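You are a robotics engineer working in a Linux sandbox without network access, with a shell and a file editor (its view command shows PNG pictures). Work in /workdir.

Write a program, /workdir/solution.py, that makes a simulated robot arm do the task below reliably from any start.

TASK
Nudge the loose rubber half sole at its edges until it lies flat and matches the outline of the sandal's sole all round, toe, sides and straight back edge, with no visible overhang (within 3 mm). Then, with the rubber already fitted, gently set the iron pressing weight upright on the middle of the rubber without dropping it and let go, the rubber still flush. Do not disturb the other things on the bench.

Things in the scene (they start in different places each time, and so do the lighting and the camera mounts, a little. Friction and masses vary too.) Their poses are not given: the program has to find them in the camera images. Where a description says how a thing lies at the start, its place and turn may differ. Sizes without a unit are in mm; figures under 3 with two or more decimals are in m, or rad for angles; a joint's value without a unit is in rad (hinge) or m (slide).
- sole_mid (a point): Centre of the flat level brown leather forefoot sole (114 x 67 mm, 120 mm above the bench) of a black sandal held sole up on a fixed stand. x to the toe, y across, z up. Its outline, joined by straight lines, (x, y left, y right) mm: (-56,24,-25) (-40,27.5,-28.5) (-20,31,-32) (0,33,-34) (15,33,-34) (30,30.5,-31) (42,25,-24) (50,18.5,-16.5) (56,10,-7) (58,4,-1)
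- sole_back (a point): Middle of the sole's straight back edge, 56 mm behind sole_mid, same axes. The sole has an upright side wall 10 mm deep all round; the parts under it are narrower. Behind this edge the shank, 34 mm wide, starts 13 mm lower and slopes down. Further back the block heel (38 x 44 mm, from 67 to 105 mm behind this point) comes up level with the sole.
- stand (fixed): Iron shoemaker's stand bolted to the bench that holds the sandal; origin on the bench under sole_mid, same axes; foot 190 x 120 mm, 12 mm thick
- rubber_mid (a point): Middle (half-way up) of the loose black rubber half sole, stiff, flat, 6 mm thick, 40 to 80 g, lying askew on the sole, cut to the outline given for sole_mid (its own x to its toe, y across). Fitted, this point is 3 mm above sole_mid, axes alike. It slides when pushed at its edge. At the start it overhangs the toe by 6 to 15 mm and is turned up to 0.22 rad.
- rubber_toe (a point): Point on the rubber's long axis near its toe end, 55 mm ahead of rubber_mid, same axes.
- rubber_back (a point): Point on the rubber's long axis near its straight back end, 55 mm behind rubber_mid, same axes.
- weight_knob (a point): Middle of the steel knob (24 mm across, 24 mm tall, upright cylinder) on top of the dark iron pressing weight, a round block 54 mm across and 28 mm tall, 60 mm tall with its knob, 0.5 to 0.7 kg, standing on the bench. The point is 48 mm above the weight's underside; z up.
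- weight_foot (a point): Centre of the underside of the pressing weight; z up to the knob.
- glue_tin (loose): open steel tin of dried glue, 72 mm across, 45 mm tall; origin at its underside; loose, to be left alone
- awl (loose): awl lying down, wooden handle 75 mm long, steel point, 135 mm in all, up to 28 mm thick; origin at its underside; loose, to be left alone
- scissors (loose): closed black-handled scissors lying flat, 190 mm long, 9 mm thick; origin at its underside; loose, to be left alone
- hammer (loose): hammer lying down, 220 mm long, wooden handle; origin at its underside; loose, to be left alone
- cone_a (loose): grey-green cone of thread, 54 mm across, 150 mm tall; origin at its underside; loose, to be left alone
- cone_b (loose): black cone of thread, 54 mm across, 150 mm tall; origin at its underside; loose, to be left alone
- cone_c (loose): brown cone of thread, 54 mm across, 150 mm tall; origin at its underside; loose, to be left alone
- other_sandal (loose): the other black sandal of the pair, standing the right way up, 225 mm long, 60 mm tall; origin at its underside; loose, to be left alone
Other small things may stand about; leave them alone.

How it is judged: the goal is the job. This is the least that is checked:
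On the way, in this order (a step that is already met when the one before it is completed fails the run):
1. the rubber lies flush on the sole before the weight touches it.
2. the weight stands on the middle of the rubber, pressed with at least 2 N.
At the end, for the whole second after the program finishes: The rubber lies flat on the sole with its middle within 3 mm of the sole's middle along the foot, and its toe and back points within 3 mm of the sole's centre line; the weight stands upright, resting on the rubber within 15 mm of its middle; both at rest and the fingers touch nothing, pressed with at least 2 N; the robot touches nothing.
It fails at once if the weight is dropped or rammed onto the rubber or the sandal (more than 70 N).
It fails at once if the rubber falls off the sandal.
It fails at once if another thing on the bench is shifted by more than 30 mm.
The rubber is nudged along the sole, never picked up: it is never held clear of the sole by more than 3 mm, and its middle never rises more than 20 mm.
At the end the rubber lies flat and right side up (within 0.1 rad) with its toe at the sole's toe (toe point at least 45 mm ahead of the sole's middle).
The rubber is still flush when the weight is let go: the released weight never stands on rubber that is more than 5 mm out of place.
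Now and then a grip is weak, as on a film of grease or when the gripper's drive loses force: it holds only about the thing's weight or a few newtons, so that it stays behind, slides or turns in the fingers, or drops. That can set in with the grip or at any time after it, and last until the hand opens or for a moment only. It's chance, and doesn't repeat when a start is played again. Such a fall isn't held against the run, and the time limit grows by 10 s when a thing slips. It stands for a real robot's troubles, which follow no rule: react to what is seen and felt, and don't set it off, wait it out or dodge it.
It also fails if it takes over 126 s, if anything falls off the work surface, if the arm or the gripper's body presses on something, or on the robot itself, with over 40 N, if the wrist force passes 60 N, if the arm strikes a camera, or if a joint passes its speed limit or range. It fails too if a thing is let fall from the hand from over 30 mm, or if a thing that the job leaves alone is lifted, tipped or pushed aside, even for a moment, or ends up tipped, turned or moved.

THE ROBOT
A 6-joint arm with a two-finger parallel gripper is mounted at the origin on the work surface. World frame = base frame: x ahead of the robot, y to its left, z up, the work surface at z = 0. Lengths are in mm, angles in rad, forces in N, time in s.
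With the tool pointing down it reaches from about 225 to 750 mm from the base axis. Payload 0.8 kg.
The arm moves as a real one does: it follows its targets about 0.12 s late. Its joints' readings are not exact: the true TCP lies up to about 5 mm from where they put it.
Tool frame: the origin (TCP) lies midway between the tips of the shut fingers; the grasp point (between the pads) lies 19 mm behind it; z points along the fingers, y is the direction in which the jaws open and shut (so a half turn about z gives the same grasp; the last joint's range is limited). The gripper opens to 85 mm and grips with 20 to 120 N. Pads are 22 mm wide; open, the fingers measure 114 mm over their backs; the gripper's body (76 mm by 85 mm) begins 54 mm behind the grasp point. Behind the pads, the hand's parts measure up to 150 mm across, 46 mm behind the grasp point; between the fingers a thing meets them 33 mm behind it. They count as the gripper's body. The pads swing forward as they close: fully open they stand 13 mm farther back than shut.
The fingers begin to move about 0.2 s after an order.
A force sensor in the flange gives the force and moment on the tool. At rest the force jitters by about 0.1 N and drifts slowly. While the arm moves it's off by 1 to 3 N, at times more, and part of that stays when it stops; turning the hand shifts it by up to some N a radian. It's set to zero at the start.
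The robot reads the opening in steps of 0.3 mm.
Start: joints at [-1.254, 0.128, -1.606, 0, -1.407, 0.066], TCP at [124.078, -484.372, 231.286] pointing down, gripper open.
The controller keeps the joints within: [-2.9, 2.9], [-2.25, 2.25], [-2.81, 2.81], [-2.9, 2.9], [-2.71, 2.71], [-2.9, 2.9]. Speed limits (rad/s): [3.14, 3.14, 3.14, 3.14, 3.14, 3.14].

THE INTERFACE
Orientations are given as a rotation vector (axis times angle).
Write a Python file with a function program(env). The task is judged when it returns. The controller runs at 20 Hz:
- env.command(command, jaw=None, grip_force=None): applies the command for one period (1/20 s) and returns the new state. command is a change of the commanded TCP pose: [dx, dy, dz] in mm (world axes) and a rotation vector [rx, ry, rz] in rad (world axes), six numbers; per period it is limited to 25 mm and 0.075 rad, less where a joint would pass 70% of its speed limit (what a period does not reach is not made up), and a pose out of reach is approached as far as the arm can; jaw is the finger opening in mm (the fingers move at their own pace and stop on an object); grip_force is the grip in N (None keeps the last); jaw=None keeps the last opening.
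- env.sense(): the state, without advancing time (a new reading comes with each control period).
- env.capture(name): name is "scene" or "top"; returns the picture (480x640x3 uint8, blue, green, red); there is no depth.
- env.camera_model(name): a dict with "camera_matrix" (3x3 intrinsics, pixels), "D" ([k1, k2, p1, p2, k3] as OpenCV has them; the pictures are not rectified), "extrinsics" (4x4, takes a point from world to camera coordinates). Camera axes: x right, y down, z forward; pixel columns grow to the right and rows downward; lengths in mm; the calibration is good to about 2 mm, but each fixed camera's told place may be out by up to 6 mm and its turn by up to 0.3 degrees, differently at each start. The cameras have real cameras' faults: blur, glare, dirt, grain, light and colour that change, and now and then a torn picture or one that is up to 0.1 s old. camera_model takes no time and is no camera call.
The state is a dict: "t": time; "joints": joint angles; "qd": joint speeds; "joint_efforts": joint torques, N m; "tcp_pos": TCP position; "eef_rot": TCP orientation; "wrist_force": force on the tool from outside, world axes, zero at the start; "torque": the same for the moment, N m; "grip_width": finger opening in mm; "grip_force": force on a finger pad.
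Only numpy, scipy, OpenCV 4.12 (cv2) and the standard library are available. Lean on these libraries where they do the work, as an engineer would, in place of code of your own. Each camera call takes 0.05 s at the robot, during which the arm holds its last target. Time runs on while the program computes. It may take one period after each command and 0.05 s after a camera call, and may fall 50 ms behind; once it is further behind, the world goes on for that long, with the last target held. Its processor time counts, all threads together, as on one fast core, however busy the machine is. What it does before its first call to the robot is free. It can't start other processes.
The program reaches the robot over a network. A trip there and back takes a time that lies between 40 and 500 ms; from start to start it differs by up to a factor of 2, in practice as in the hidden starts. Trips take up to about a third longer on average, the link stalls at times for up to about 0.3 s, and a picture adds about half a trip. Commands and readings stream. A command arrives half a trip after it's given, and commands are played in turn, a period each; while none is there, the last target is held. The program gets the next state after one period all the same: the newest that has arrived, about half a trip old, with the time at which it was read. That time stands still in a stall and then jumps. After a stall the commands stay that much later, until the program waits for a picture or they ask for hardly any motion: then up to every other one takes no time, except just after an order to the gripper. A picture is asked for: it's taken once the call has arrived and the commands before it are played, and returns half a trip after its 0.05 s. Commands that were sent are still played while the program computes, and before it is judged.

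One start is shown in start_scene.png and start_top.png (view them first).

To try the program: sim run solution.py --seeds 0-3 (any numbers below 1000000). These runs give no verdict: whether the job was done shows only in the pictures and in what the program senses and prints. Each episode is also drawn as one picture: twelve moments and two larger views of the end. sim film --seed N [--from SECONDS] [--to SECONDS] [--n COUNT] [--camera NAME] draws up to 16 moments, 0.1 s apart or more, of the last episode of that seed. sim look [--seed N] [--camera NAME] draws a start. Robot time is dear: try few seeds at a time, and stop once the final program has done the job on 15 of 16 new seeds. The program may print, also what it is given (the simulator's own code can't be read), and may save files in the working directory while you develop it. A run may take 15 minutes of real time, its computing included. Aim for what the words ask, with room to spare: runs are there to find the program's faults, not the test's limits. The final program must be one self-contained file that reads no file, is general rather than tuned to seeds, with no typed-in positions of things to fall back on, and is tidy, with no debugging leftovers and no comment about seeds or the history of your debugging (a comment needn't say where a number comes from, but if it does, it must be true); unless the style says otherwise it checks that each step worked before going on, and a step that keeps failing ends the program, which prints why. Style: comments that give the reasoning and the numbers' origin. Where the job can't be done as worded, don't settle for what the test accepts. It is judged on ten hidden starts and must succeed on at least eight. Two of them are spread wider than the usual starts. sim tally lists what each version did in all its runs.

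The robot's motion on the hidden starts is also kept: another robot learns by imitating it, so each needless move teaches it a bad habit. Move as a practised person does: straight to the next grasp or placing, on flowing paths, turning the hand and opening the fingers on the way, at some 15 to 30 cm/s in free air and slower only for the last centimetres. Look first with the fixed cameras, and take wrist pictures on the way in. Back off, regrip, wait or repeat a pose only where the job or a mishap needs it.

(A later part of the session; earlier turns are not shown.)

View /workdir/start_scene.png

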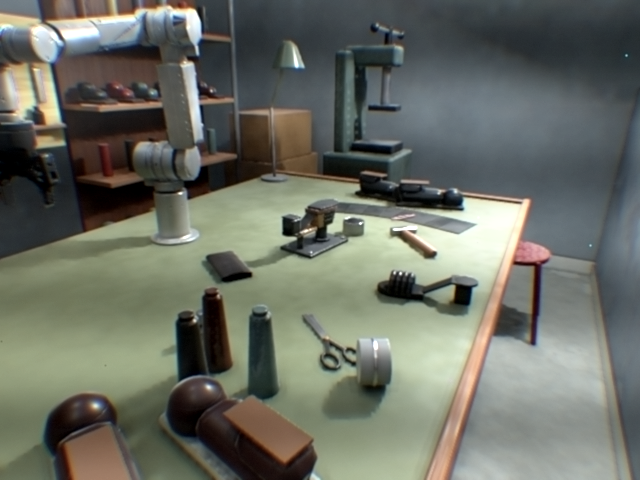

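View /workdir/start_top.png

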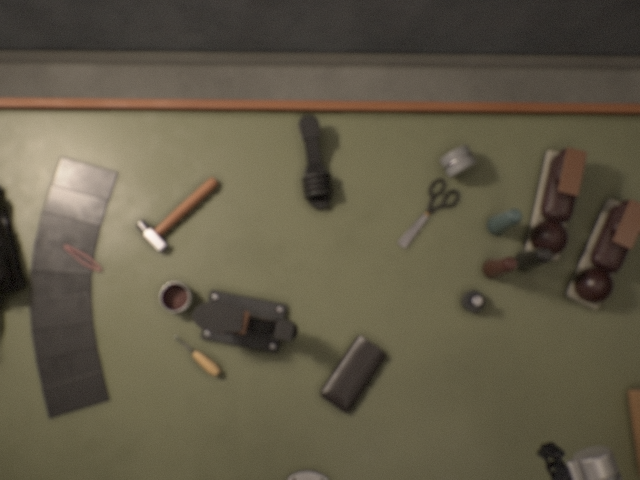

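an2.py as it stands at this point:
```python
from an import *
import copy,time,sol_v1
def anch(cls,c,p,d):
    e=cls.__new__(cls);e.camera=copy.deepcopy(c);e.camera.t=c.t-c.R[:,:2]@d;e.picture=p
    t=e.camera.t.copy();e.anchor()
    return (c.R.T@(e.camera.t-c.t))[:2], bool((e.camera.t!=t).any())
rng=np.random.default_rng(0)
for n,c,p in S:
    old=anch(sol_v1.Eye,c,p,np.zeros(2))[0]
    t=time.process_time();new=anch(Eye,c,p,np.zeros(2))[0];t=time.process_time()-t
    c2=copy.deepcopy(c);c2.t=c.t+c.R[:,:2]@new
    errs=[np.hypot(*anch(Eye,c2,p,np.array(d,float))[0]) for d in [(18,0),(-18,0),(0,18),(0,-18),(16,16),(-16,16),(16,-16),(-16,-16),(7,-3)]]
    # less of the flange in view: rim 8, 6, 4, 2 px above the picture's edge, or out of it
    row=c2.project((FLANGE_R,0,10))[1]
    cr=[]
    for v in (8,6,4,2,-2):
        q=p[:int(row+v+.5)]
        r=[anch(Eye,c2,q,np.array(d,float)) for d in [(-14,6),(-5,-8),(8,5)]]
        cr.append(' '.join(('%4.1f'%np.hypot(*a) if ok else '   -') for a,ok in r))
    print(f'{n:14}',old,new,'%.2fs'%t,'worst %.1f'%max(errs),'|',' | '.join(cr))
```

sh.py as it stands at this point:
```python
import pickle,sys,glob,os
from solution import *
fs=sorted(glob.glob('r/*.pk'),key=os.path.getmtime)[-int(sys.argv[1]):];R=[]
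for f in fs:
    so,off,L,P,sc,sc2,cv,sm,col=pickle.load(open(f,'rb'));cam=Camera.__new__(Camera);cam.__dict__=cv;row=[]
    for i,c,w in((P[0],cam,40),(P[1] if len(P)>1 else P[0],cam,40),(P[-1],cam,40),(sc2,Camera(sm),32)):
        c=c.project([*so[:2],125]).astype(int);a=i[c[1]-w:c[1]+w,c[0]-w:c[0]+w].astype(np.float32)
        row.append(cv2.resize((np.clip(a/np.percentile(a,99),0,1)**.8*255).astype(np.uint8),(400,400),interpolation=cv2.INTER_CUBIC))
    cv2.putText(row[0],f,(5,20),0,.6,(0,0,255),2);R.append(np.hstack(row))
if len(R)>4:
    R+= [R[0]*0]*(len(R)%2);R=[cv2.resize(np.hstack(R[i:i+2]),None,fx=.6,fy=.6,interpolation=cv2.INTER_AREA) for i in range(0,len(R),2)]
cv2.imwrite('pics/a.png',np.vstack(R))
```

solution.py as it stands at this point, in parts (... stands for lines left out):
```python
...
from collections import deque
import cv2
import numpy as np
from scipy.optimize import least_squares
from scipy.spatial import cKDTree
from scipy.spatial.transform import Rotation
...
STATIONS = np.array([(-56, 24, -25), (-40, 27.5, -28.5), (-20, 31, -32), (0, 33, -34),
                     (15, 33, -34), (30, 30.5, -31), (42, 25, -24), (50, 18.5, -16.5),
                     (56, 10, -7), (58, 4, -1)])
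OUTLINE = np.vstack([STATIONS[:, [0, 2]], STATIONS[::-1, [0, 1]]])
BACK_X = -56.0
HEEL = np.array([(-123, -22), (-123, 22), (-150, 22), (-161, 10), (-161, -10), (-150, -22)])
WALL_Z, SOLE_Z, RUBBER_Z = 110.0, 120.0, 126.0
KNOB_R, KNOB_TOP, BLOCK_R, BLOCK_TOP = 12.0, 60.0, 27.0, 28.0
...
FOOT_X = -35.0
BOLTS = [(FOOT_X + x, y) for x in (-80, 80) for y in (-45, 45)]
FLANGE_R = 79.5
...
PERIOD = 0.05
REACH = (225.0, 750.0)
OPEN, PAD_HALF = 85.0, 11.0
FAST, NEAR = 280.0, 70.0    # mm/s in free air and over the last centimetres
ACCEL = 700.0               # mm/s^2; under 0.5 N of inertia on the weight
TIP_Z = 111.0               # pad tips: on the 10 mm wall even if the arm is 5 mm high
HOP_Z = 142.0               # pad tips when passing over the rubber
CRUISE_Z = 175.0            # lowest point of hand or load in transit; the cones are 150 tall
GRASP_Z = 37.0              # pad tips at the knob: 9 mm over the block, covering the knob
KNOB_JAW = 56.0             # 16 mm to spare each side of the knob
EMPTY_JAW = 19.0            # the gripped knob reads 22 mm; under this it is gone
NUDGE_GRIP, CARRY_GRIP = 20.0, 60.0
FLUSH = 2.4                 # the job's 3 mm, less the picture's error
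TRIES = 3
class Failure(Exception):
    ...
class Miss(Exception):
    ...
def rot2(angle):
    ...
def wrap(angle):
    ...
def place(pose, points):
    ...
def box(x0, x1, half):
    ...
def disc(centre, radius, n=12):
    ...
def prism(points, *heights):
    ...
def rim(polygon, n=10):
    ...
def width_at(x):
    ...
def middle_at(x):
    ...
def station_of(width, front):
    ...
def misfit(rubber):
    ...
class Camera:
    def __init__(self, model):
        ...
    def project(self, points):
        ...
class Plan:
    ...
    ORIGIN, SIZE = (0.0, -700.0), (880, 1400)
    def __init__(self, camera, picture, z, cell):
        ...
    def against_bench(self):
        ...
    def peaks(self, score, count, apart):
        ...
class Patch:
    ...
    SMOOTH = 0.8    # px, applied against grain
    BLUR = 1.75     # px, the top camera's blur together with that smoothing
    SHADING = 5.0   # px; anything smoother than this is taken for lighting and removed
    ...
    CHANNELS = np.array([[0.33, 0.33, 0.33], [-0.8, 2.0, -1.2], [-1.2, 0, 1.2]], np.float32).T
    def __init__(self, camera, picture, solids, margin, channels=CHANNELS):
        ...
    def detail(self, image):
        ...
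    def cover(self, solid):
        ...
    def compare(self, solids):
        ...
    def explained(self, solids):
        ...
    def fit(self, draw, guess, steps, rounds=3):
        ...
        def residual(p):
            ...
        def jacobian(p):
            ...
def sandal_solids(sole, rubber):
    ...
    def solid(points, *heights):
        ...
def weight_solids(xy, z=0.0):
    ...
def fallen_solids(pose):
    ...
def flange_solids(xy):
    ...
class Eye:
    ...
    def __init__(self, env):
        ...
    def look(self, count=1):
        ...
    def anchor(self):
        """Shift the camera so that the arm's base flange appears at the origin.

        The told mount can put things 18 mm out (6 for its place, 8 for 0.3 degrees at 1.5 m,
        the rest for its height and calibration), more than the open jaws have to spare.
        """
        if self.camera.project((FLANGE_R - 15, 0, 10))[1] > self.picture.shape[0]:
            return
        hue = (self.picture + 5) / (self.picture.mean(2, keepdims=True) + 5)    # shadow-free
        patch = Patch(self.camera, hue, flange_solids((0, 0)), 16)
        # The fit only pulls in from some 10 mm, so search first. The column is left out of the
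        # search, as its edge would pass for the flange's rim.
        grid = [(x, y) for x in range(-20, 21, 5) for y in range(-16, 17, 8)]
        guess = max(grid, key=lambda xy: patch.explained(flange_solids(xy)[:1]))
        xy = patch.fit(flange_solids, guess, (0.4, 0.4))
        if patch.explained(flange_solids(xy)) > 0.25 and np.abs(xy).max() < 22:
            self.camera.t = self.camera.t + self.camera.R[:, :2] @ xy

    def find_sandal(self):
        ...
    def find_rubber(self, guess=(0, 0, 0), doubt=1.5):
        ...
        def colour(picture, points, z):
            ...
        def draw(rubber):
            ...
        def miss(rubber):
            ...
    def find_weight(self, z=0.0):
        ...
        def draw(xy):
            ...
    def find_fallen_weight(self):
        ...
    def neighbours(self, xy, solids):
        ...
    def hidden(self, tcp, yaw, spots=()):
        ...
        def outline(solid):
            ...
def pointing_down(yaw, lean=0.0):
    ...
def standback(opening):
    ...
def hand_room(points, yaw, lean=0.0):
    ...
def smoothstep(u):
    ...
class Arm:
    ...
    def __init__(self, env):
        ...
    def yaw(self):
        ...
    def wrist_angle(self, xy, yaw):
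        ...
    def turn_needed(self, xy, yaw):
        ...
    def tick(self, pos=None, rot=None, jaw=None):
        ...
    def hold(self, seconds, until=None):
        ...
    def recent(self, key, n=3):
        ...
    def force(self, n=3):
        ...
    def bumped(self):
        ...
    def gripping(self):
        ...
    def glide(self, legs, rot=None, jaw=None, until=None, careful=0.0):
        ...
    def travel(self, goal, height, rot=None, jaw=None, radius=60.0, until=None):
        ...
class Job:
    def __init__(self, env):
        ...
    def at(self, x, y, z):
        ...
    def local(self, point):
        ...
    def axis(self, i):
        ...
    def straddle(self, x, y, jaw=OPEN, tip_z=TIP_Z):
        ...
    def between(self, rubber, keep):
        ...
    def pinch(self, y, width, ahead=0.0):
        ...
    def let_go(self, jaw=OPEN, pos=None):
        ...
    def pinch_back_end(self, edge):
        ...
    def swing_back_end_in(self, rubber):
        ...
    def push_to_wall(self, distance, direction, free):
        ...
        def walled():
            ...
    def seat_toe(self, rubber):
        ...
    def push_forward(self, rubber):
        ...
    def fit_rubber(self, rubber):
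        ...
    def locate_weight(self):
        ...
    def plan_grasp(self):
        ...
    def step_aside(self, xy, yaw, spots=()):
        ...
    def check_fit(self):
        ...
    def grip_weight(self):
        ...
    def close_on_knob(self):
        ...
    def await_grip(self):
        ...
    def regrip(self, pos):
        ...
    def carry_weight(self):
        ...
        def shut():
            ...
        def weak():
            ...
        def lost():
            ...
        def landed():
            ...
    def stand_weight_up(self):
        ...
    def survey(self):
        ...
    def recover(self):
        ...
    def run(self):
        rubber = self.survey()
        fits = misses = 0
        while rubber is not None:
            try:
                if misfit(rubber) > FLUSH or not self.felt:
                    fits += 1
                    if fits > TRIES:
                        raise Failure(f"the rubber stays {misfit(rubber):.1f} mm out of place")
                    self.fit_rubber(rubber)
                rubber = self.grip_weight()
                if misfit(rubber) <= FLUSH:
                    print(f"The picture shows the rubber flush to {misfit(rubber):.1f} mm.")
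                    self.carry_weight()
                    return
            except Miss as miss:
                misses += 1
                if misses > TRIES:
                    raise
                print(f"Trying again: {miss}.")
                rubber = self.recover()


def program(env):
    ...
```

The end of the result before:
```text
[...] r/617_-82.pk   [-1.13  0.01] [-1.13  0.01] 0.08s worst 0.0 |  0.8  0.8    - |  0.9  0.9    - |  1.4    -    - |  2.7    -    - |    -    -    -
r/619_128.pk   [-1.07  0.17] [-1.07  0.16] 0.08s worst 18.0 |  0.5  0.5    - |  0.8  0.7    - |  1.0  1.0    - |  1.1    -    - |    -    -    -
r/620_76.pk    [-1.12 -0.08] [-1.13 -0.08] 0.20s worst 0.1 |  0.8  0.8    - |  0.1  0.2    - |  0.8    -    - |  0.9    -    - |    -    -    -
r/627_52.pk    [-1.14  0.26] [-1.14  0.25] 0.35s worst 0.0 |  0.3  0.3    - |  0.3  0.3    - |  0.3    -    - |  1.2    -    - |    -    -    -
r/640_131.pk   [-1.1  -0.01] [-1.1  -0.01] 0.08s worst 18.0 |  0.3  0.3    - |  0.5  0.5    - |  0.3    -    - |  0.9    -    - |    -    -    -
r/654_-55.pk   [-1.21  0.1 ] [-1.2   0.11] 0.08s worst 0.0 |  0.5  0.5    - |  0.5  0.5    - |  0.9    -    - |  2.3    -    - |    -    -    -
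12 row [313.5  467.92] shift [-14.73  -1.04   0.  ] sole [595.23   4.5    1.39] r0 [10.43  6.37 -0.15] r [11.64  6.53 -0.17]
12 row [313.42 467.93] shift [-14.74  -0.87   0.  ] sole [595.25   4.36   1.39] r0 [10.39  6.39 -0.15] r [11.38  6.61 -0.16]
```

```bash
cd /workdir && python3 - <<'E'
p='/workdir/solution.py'
s=open(p).read()
s=s.replace("""        if self.camera.project((FLANGE_R - 15, 0, 10))[1] > self.picture.shape[0]:
            return
""","""        if self.camera.project((FLANGE_R + 12, 0, 10))[1] > self.picture.shape[0]:
            return      # out of view: the told mount has to do
""")
open(p,'w').write(s)
E
python3 an2.py | cut -c1-15,40-; python3 - <<'E'
# the bare-sole check, on a saved picture whose rubber is painted over with the leather's colour
import pickle,numpy as np,cv2
from solution import *
o=pickle.load(open('d/c12.pk','rb'))
class Env:
    def camera_model(s,n): return o['top_m']
    def capture(s,n): return o['top'][0]
e=Eye(Env());e.look();e.anchor();e.find_rubber(e.find_sandal(),4.)
u,v=e.camera.project((*place(e.sole,(-50,-15)),120)).round().astype(int);p=e.picture.copy()
cv2.fillConvexPoly(p,e.camera.project(prism(place(e.sole,OUTLINE),120)).round().astype(np.int32),p[v,u].tolist());e.picture=p
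try: print(e.find_rubber())
except Failure as f: print('Failure',f)
E
```

```text
c0             0.08s worst 0.0 |  0.0  0.0  0.0 |  0.3  0.3  0.3 |  0.3  0.4  0.4 |  0.5  0.5  0.5 |    -    -    -
c1             92] 0.22s worst 0.0 |  0.7  0.7  0.6 |  0.8  0.8  0.8 |  1.4  1.4  1.3 |  2.8  2.8  2.5 |    -    -    -
c2             22] 0.09s worst 0.0 |  0.2  0.3  0.2 |  0.4  0.4  0.5 |  0.3  0.3  0.3 |  0.9  0.9  0.9 |    -    -    -
c3             07] 0.38s worst 0.0 |  0.5  0.5  0.4 |  0.2  0.2  0.1 |  0.1  0.1  0.1 |  0.6  0.6  0.7 |    -    -    -
c4             0.07s worst 0.1 |  0.7  0.7  0.7 |  0.7  0.7  0.7 |  0.4  0.4  0.4 |  0.1  0.1  0.1 |    -    -    -
c5             67] 0.24s worst 0.0 |  0.9  0.9  0.9 |  1.3  1.2  1.2 |  1.5  1.5  1.5 |  2.1  2.1  2.1 |    -    -    -
c6             18] 0.08s worst 0.0 |  0.3  0.3  0.4 |  0.4  0.4  0.4 |  0.8  0.9  0.8 |  1.1  1.1  1.1 |    -    -    -
c7             7 ] 0.08s worst 0.1 |  0.6  0.6  0.6 |  1.2  1.2  1.2 |  2.0  2.0  2.0 |  2.8  2.8  2.8 |    -    -    -
c8             24] 0.24s worst 0.0 |  0.2  0.2  0.2 |  0.2  0.2  0.2 |  1.0  1.0  0.8 |  1.1  1.1  1.1 |    -    -    -
c9               ] 0.39s worst 0.0 |  0.7  0.7  0.6 |  0.8  0.9  0.8 |  0.7  0.7  0.7 |  0.3  0.3  0.3 |    -    -    -
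c10            0.08s worst 0.0 |  0.5  0.5  0.5 |  0.5  0.5  0.5 |  0.9  0.9  0.8 |  2.6  2.6  2.4 |    -    -    -
c11            28] 0.22s worst 0.0 |  0.1  0.2  0.1 |  0.3  0.3  0.3 |  0.5  0.5  0.5 |  0.6  0.6  0.6 |    -    -    -
c12            1.04] 0.22s worst 0.0 |  0.1  0.1  0.1 |  0.2  0.2  0.2 |  0.1  0.1  0.1 |  0.5  0.5  0.5 |    -    -    -
r/426_119.pk   19] 0.40s worst 0.0 |  0.6  0.6  0.6 |  0.9  0.9  0.9 |  0.8  0.8  0.8 |  0.4  0.5  0.4 |    -    -    -
r/469_-6.pk    06] 0.24s worst 0.0 |  0.6  0.6  0.6 |  0.7  0.7  0.7 |  0.4  0.4  0.4 |  1.0  1.0  1.0 |    -    -    -
r/470_-6.pk    05] 0.24s worst 0.0 |  0.6  0.6  0.6 |  0.7  0.7  0.7 |  0.4  0.4  0.4 |  1.0  1.0  1.0 |    -    -    -
r/474_79.pk    07] 0.09s worst 0.0 |  0.1  0.1  0.1 |  0.1  0.1  0.1 |  0.0  0.1  0.1 |  0.7  0.7  0.7 |    -    -    -
r/505_167.pk   1 ] 0.09s worst 0.0 |  0.2  0.2  0.2 |  0.3  0.3  0.3 |  0.4  0.4  0.4 |  0.7  0.7  0.7 |    -    -    -
r/508_148.pk   18] 0.08s worst 0.1 |  0.2  0.2  0.2 |  0.6  0.7  0.6 |  0.4  0.4  0.4 |  1.0  1.0  1.0 |    -    -    -
r/509_-18.pk   09] 0.39s worst 0.0 |  0.7  0.7  0.7 |  0.6  0.6  0.6 |  1.0  1.0  1.0 |  1.2  1.2  1.2 |    -    -    -
r/511_-18.pk   02] 0.41s worst 0.0 |  0.7  0.7  0.7 |  0.6  0.6  0.6 |  1.0  1.0  1.0 |  1.2  1.2  1.2 |    -    -    -
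r/562_94.pk    1 ] 0.40s worst 0.0 |  0.3  0.3  0.3 |  0.5  0.5  0.5 |  1.1  1.0  1.0 |  1.4  1.4  1.5 |    -    -    -
r/569_169.pk   01] 0.20s worst 0.0 |  0.9  0.9  0.9 |  1.2  1.2  1.3 |  1.3  1.3  1.3 |  2.1  2.2  2.2 |    -    -    -
r/576_161.pk   06] 0.21s worst 0.1 |  0.8  0.8  0.7 |  1.1  1.0  1.0 |  1.4  1.4  1.4 |    -    -  5.5 |    -    -    -
r/577_161.pk   0.22s worst 0.1 |  0.8  0.8  0.7 |  1.1  1.0  1.0 |  1.5  1.5  1.5 |    -    -  5.6 |    -    -    -
r/580_225.pk   14] 0.09s worst 0.0 |  0.0  0.0  0.0 |  0.3  0.3  0.3 |  0.3  0.4  0.3 |  0.4  0.5  0.4 |    -    -    -
r/585_19.pk    1 ] 0.23s worst 0.0 |  0.8  0.8  0.8 |  1.1  1.1  1.1 |  0.7  0.7  0.7 |  1.1  1.1  1.0 |    -    -    -
r/585_31.pk    02] 0.08s worst 0.0 |  0.5  0.5  0.6 |  0.2  0.1  0.1 |  0.2  0.4  0.4 |  1.4  1.4  1.4 |    -    -    -
r/586_31.pk    01] 0.07s worst 0.0 |  0.5  0.5  0.6 |  0.2  0.1  0.1 |  0.2  0.4  0.5 |  1.4  1.4  1.4 |    -    -    -
r/587_19.pk    0.23s worst 0.0 |  0.8  0.8  0.8 |  1.1  1.1  1.1 |  0.7  0.7  0.7 |  1.1  1.1  1.0 |    -    -    -
r/588_234.pk   07] 0.24s worst 0.0 |  0.2  0.2  0.2 |  0.3  0.3  0.3 |  0.9  0.8  0.7 |  1.1  1.1  1.1 |    -    -    -
r/592_211.pk   02] 0.21s worst 0.1 |  1.1  1.1  1.1 |  1.7  1.7  1.7 |  2.9  2.9  2.8 |  4.2  4.2  4.2 |    -    -    -
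r/593_211.pk   04] 0.20s worst 0.1 |  1.1  1.1  1.1 |  1.7  1.7  1.7 |  2.9  2.9  2.8 |  4.2  4.2  4.2 |    -    -    -
r/617_-82.pk   01] 0.08s worst 0.0 |  0.8  0.8  0.8 |  0.9  0.9  0.8 |  1.4  1.4  1.3 |  2.7  2.7  2.5 |    -    -    -
r/619_128.pk   16] 0.08s worst 0.0 |  0.5  0.5  0.5 |  0.8  0.7  0.7 |  1.0  1.0  1.0 |  1.1  1.2  1.1 |    -    -    -
r/620_76.pk    08] 0.21s worst 0.1 |  0.8  0.8  0.8 |  0.1  0.2  0.2 |  0.8  0.8  0.8 |  0.9  0.9  0.9 |    -    -    -
r/627_52.pk    25] 0.37s worst 0.0 |  0.3  0.3  0.3 |  0.3  0.3  0.3 |  0.3  0.3  0.3 |  1.2  1.2  1.2 |    -    -    -
r/640_131.pk   01] 0.09s worst 0.0 |  0.3  0.3  0.3 |  0.5  0.5  0.5 |  0.3  0.3  0.3 |  0.9  0.9  0.9 |    -    -    -
r/654_-55.pk   11] 0.08s worst 0.0 |  0.5  0.5  0.4 |  0.5  0.5  0.5 |  0.9  0.8  0.7 |  2.3  2.2  2.2 |    -    -    -
Failure the rubber is not on the sole
```

```bash
cd /workdir && python3 - <<'E'
p='/workdir/solution.py'
s=open(p).read()
s=s.replace("""                    fits += 1
                    if fits > TRIES:
                        raise Failure(f"the rubber stays {misfit(rubber):.1f} mm out of place")
                    self.fit_rubber(rubber)
""","""                    if fits == TRIES:
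                        raise Failure(f"the rubber stays {misfit(rubber):.1f} mm out of place")
                    self.fit_rubber(rubber)
                    fits += 1
""")
open(p,'w').write(s)
E
mkdir -p sv; cat > svt.py <<'E'

import pickle
np.set_printoptions(suppress=True,precision=2,linewidth=200)
def program(env):
    j=Job(env);e=j.eye;t0=e.camera.t.copy()
    try: r=j.survey()
    except Failure as f:
        print('FAIL',f);r=None
    y,l=j.plan_grasp() if r is not None else (0,0)
    print('shift',(e.camera.R.T@(e.camera.t-t0))[:2],'sole',e.sole,'rub',r,'w',j.weight,'room %.0f lean %.2f'%(hand_room(j.neighbours,y,l),l) if r is not None else '')
    pickle.dump((vars(e.camera),e.picture,e.sole,r,j.weight,env.camera_model('top')),open('sv/%d_%d.pk'%tuple(e.sole[:2]),'wb'))
E
cat solution.py svt.py > survey.py; sim run survey.py --seeds 200-219 | grep -E "shift|FAIL|Error|ran" | paste - - | sed 's/, [0-9.]* s of it while the program computed//'
cat > svv.py <<'E'
import pickle,glob,os,numpy as np,cv2
from solution import *
T=[]
for f in sorted(glob.glob('sv/*.pk'),key=os.path.getmtime):
    v,p,so,r,w,_=pickle.load(open(f,'rb'));c=Camera.__new__(Camera);c.__dict__.update(v)
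    im=cv2.resize(np.clip(p*130/p.mean(),0,255).astype(np.uint8),None,fx=3,fy=3,interpolation=cv2.INTER_CUBIC)
    L=sandal_solids(so,r)
    for s in [L[4][0],L[-4][0],L[-2][0],L[-1][0],weight_solids(w[:2])[2][0]]:
        cv2.polylines(im,[cv2.convexHull(((c.project(s)+.5)*3).astype(np.int32))],True,(0,255,255),1)
    a=(c.project((*place(so,(-40,0)),60))*3).astype(int);b=(c.project((*w[:2],30))*3).astype(int)
    t=im[a[1]-140:a[1]+140,a[0]-190:a[0]+190].copy();t[:80,:80]=im[b[1]-40:b[1]+40,b[0]-40:b[0]+40];T.append(t)
cv2.imwrite('pics/a.png',np.vstack([np.hstack(T[i:i+4]) for i in range(0,len(T)-3,4)]))
E
python3 svv.py
```

View /workdir/pics/a.png

```text
seed 200: ran (3.11 s)	    shift [-7.28 -4.05] sole [600.8   24.44   1.3 ] rub [10.    1.02 -0.06] w [525.66 332.92   0.  ] room 56 lean 0.00
seed 201: ran (3.25 s)	    shift [-1.03  4.9 ] sole [535.98 -21.8    1.62] rub [10.33 -0.34  0.01] w [ 476.17 -302.94    0.  ] room 83 lean 0.00
seed 202: ran (3.4 s)	    shift [-0.18 -0.25] sole [438.42 -47.58   1.7 ] rub [7.62 1.12 0.19] w [499.85 340.01   0.  ] room 52 lean 0.00
seed 203: ran (4.2 s)	    shift [-4.19  8.99] sole [606.42 151.01   1.34] rub [ 7.99  5.17 -0.07] w [ 625.9  -191.23    0.  ] room 25 lean 0.00
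seed 204: ran (4.13 s)	    shift [ 0.26 -4.95] sole [599.44 188.53   1.25] rub [9.12 0.78 0.1 ] w [ 603.5  -299.05    0.  ] room 22 lean 0.00
seed 205: ran (3.58 s)	    shift [0.31 5.28] sole [621.64 156.61   1.3 ] rub [ 7.64 -6.45 -0.16] w [ 492.45 -140.05    0.  ] room 28 lean 0.00
seed 206: ran (3.08 s)	    shift [-1.59  0.89] sole [636.66  64.13   1.41] rub [12.21 -7.44  0.18] w [ 611.55 -253.04    0.  ] room 23 lean 0.00
seed 207: ran (3.04 s)	    shift [-9.1  -1.11] sole [477.08   4.89   1.61] rub [12.13 -0.02 -0.03] w [ 481.63 -296.98    0.  ] room 76 lean 0.00
seed 208: ran (3.38 s)	    shift [-3.8   0.11] sole [651.35 137.58   1.59] rub [11.91  3.8   0.2 ] w [361.01 403.24   0.  ] room 76 lean 0.00
seed 209: ran (3.39 s)	    shift [ 1.06 -6.28] sole [526.03 157.52   1.16] rub [13.3   0.74  0.09] w [ 464.96 -254.76    0.  ] room 219 lean 0.00
seed 210: ran (3.56 s)	    shift [ -2.86 -10.58] sole [619.66 161.88   1.65] rub [ 7.94  0.7  -0.01] w [432.72 283.78   0.  ] room 26 lean 0.00
seed 211: ran (3.67 s)	    shift [-7.79 -1.12] sole [565.38 145.76   1.33] rub [5.4  0.62 0.22] w [ 579.22 -336.54    0.  ] room 39 lean 0.00
seed 212: ran (3.17 s)	    shift [2.   1.33] sole [501.71 170.92   1.33] rub [10.97  5.53  0.02] w [491.06 325.68   0.  ] room 26 lean 0.00
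seed 213: ran (3.31 s)	    shift [-8.75  4.98] sole [541.89 163.68   1.47] rub [ 7.9   5.38 -0.23] w [ 366.69 -318.01    0.  ] room 299 lean 0.00
seed 214: ran (3.22 s)	    shift [-5.56 -1.63] sole [632.26  19.09   1.23] rub [ 9.52 -1.89  0.05] w [ 529.63 -267.9     0.  ] room 82 lean 0.00
seed 215: ran (3.21 s)	    shift [-2.83  5.04] sole [597.6   66.91   1.83] rub [10.19 -5.26  0.06] w [354.21 271.75   0.  ] room 16 lean 0.00
seed 216: ran (3.58 s)	    shift [-4.3   3.31] sole [624.29 123.93   1.23] rub [ 9.86 -9.55 -0.18] w [ 561.78 -223.49    0.  ] room 24 lean 0.00
seed 217: ran (3.34 s)	    shift [0.16 7.83] sole [515.49  32.11   1.32] rub [ 8.11 -8.34  0.04] w [ 525.34 -372.88    0.  ] room 25 lean 0.25
seed 218: ran (3.38 s)	    shift [-3.45 -3.5 ] sole [595.58  58.14   1.66] rub [ 8.29 -5.48 -0.17] w [ 577.62 -333.04    0.  ] room 40 lean 0.00
seed 219: ran (3.34 s)	    shift [-4.87  2.17] sole [636.57  88.43   1.94] rub [ 7.6   4.99 -0.18] w [ 417.3  -243.67    0.  ] room 241 lean 0.00
```

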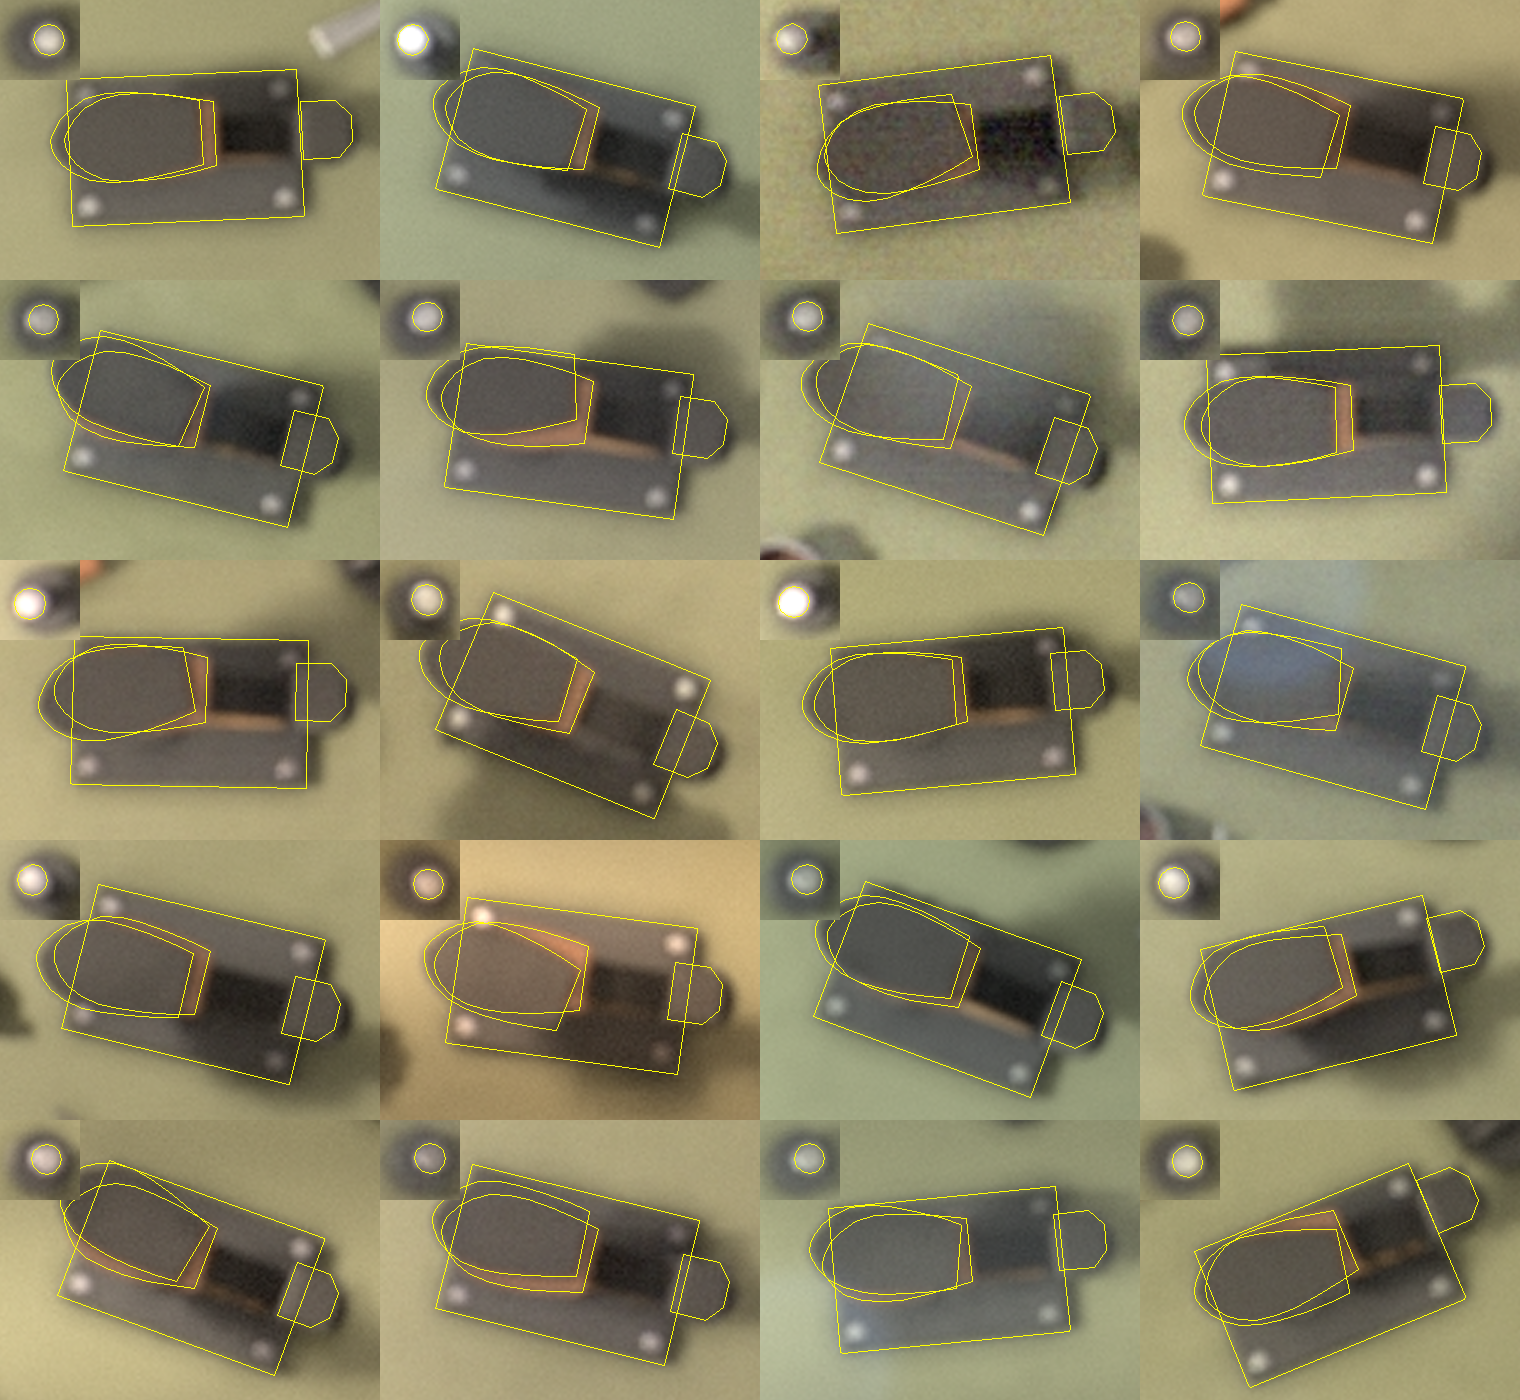

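```bash
cd /workdir && for s in 110 202 206 211; do sim run solution.py --seeds $s | grep -v "^1 run"; done
```

```text
seed 110: ran (25.86 s, 1.09 s of it while the program computed)
  peaks (forces smoothed over 0.04 s; joint_speed as a share of its limit): {'wrist_N': 22.66, 'joint_speed': 0.28}
  printed:
    The picture shows the rubber flush to 0.3 mm.
    Done: the weight stands on the rubber.
seed 110 drawn, picture: /workdir/pics/film_86_110.png
seed 202: ran (24.29 s, 1.09 s of it while the program computed)
  peaks (forces smoothed over 0.04 s; joint_speed as a share of its limit): {'wrist_N': 18.55, 'joint_speed': 0.24}
  printed:
    The picture shows the rubber flush to 2.0 mm.
    Done: the weight stands on the rubber.
seed 202 drawn, picture: /workdir/pics/film_87_202.png
seed 206: ran (24.62 s, 1.18 s of it while the program computed)
  peaks (forces smoothed over 0.04 s; joint_speed as a share of its limit): {'wrist_N': 13.63, 'joint_speed': 0.27}
  printed:
    The picture shows the rubber flush to 1.7 mm.
    Done: the weight stands on the rubber.
seed 206 drawn, picture: /workdir/pics/film_88_206.png
seed 211: ran (27.43 s, 1.17 s of it while the program computed)
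  peaks (forces smoothed over 0.04 s; joint_speed as a share of its limit): {'wrist_N': 22.54, 'joint_speed': 0.31}
  printed:
    The picture shows the rubber flush to 1.6 mm.
    Done: the weight stands on the rubber.
seed 211 drawn, picture: /workdir/pics/film_89_211.png
```

```bash
cd /workdir && sim run solution.py --seeds 300-307 | grep -v drawn | sed 's/(forces smoothed.*limit)//'
```

```text
seed 300: ran (23.79 s, 1.92 s of it while the program computed)
  peaks : {'wrist_N': 18.09, 'joint_speed': 0.36}
  printed:
    The picture shows the rubber flush to 0.5 mm.
    Done: the weight stands on the rubber.
seed 301: ran (23.43 s, 1.16 s of it while the program computed)
  peaks : {'wrist_N': 20.5, 'joint_speed': 0.21}
  printed:
    The picture shows the rubber flush to 1.2 mm.
    Done: the weight stands on the rubber.
seed 302: ran (25.55 s, 1.32 s of it while the program computed)
  peaks : {'wrist_N': 24.96, 'joint_speed': 0.21}
  printed:
    The picture shows the rubber flush to 0.5 mm.
    Done: the weight stands on the rubber.
seed 303: ran (24.22 s, 1.14 s of it while the program computed)
  peaks : {'wrist_N': 23.85, 'joint_speed': 0.3}
  printed:
    The picture shows the rubber flush to 1.3 mm.
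    Done: the weight stands on the rubber.
seed 304: ran (25.84 s, 1.17 s of it while the program computed)
  peaks : {'wrist_N': 25.54, 'joint_speed': 0.27}
  printed:
    The picture shows the rubber flush to 0.6 mm.
    Done: the weight stands on the rubber.
seed 305: ran (25.29 s, 1.11 s of it while the program computed)
  peaks : {'wrist_N': 20.15, 'joint_speed': 0.25}
  printed:
    The picture shows the rubber flush to 1.6 mm.
    Done: the weight stands on the rubber.
seed 306: ran (24.55 s, 1.12 s of it while the program computed)
  peaks : {'wrist_N': 11.3, 'joint_speed': 0.21}
  printed:
    The picture shows the rubber flush to 0.3 mm.
    Done: the weight stands on the rubber.
seed 307: ran (25.69 s, 1.08 s of it while the program computed)
  peaks : {'wrist_N': 24.09, 'joint_speed': 0.25}
  printed:
    The picture shows the rubber flush to 1.4 mm.
    Done: the weight stands on the rubber.
8 run
```

```bash
cd /workdir && sim run solution.py --seeds 308-315 | grep -v drawn | sed 's/(forces smoothed.*limit)//'; python3 - <<'E'
import glob,cv2,numpy as np
T=[]
for s in range(300,316):
    f=glob.glob(f'/workdir/pics/film_*_{s}.png')[0];im=cv2.imread(f)
    t=im[675+80:675+380,600+130:600+530].copy();cv2.putText(t,str(s),(5,20),0,.6,(0,255,255),2);T.append(t)
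cv2.imwrite('/workdir/pics/a.png',np.vstack([np.hstack(T[i:i+4]) for i in range(0,16,4)]))
E
```

View /workdir/pics/a.png

```text
seed 308: ran (25.33 s, 1.16 s of it while the program computed)
  peaks : {'wrist_N': 21.8, 'joint_speed': 0.29}
  printed:
    The picture shows the rubber flush to 0.5 mm.
    Done: the weight stands on the rubber.
seed 309: ran (23.58 s, 1.64 s of it while the program computed)
  peaks : {'wrist_N': 17.57, 'joint_speed': 0.21}
  printed:
    The picture shows the rubber flush to 1.2 mm.
    Done: the weight stands on the rubber.
seed 310: ran (25.49 s, 1.1 s of it while the program computed)
  peaks : {'wrist_N': 21.27, 'joint_speed': 0.25}
  printed:
    The picture shows the rubber flush to 2.1 mm.
    Done: the weight stands on the rubber.
seed 311: ran (24.85 s, 1.12 s of it while the program computed)
  peaks : {'wrist_N': 19.39, 'joint_speed': 0.3}
  printed:
    The picture shows the rubber flush to 0.7 mm.
    Done: the weight stands on the rubber.
seed 312: ran (26.29 s, 1.9 s of it while the program computed)
  peaks : {'wrist_N': 23.1, 'joint_speed': 0.37}
  printed:
    The picture shows the rubber flush to 0.7 mm.
    Done: the weight stands on the rubber.
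seed 313: ran (24.47 s, 1.2 s of it while the program computed)
  peaks : {'wrist_N': 18.05, 'joint_speed': 0.2}
  printed:
    The picture shows the rubber flush to 0.6 mm.
    Done: the weight stands on the rubber.
seed 314: ran (25.44 s, 1.15 s of it while the program computed)
  peaks : {'wrist_N': 19.28, 'joint_speed': 0.24}
  printed:
    The picture shows the rubber flush to 0.2 mm.
    Done: the weight stands on the rubber.
seed 315: ran (27.72 s, 1.17 s of it while the program computed)
  peaks : {'wrist_N': 15.83, 'joint_speed': 0.29}
  printed:
    The picture shows the rubber flush to 1.4 mm.
    The grip went weak: gripping again.
    Done: the weight stands on the rubber.
8 run
```

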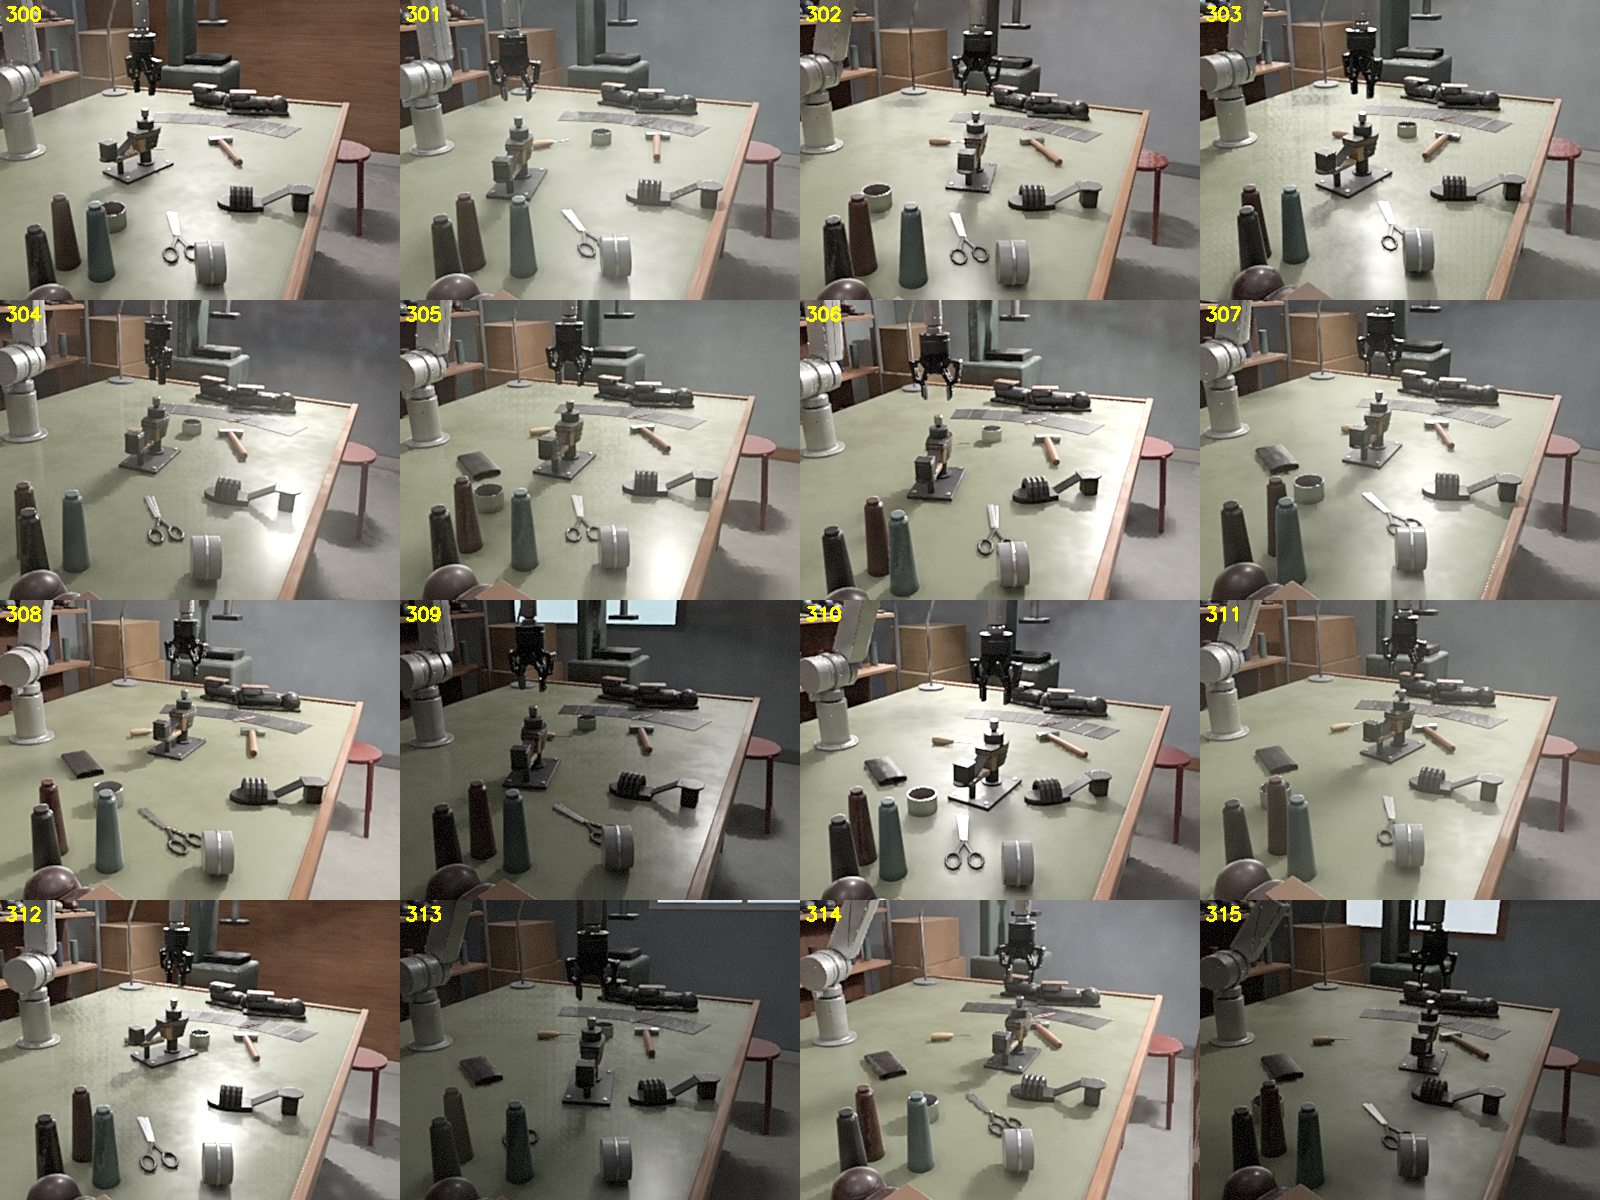

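```bash
cd /workdir && python3 -m py_compile solution.py && grep -nE "seed|open\(|pickle|TODO" solution.py; awk 'length>101' solution.py | wc -l; sim tally | tail -15
```

```text
0
versions 1-6: 30 runs
version 7, dev.py: 8 runs, on seeds 12-19; peak wrist force 24 N, highest fall 0 mm, largest shift of a thing to be left alone 0 mm
version 8, devf.py: 2 runs, on seeds 13-14; peak wrist force 14 N, highest fall 148 mm, largest shift of a thing to be left alone 0 mm
version 9, devf.py: 1 runs, on seeds 15; peak wrist force 32 N, highest fall 4 mm, largest shift of a thing to be left alone 0 mm
version 10, devf.py: 2 runs, on seeds 12-13; peak wrist force 21 N, highest fall 135 mm, largest shift of a thing to be left alone 0 mm
version 11, devf1.py: 1 runs, on seeds 12; peak wrist force 10 N, highest fall 135 mm, largest shift of a thing to be left alone 0 mm
version 12, devf2.py: 1 runs, on seeds 15; peak wrist force 55 N, highest fall 12 mm, largest shift of a thing to be left alone 0 mm
version 13, devf3.py: 1 runs, on seeds 16; peak wrist force 17 N, highest fall 0 mm, largest shift of a thing to be left alone 0 mm
version 14, devf1.py: 2 runs, on seeds 12,17; peak wrist force 26 N, highest fall 135 mm, largest shift of a thing to be left alone 0 mm
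version 15, devf3.py: 1 runs, on seeds 16; peak wrist force 17 N, highest fall 0 mm, largest shift of a thing to be left alone 0 mm
version 16, solution.py: 16 runs, on seeds 100-115; peak wrist force 51 N, highest fall 57 mm, largest shift of a thing to be left alone 0 mm
version 17, survey.py: 20 runs, on seeds 200-219; peak wrist force 0 N, highest fall 0 mm, largest shift of a thing to be left alone 0 mm
version 18, solution.py as it stands: 20 runs, on seeds 110,202,206,211,300-315; peak wrist force 26 N, highest fall 0 mm, largest shift of a thing to be left alone 0 mm
```

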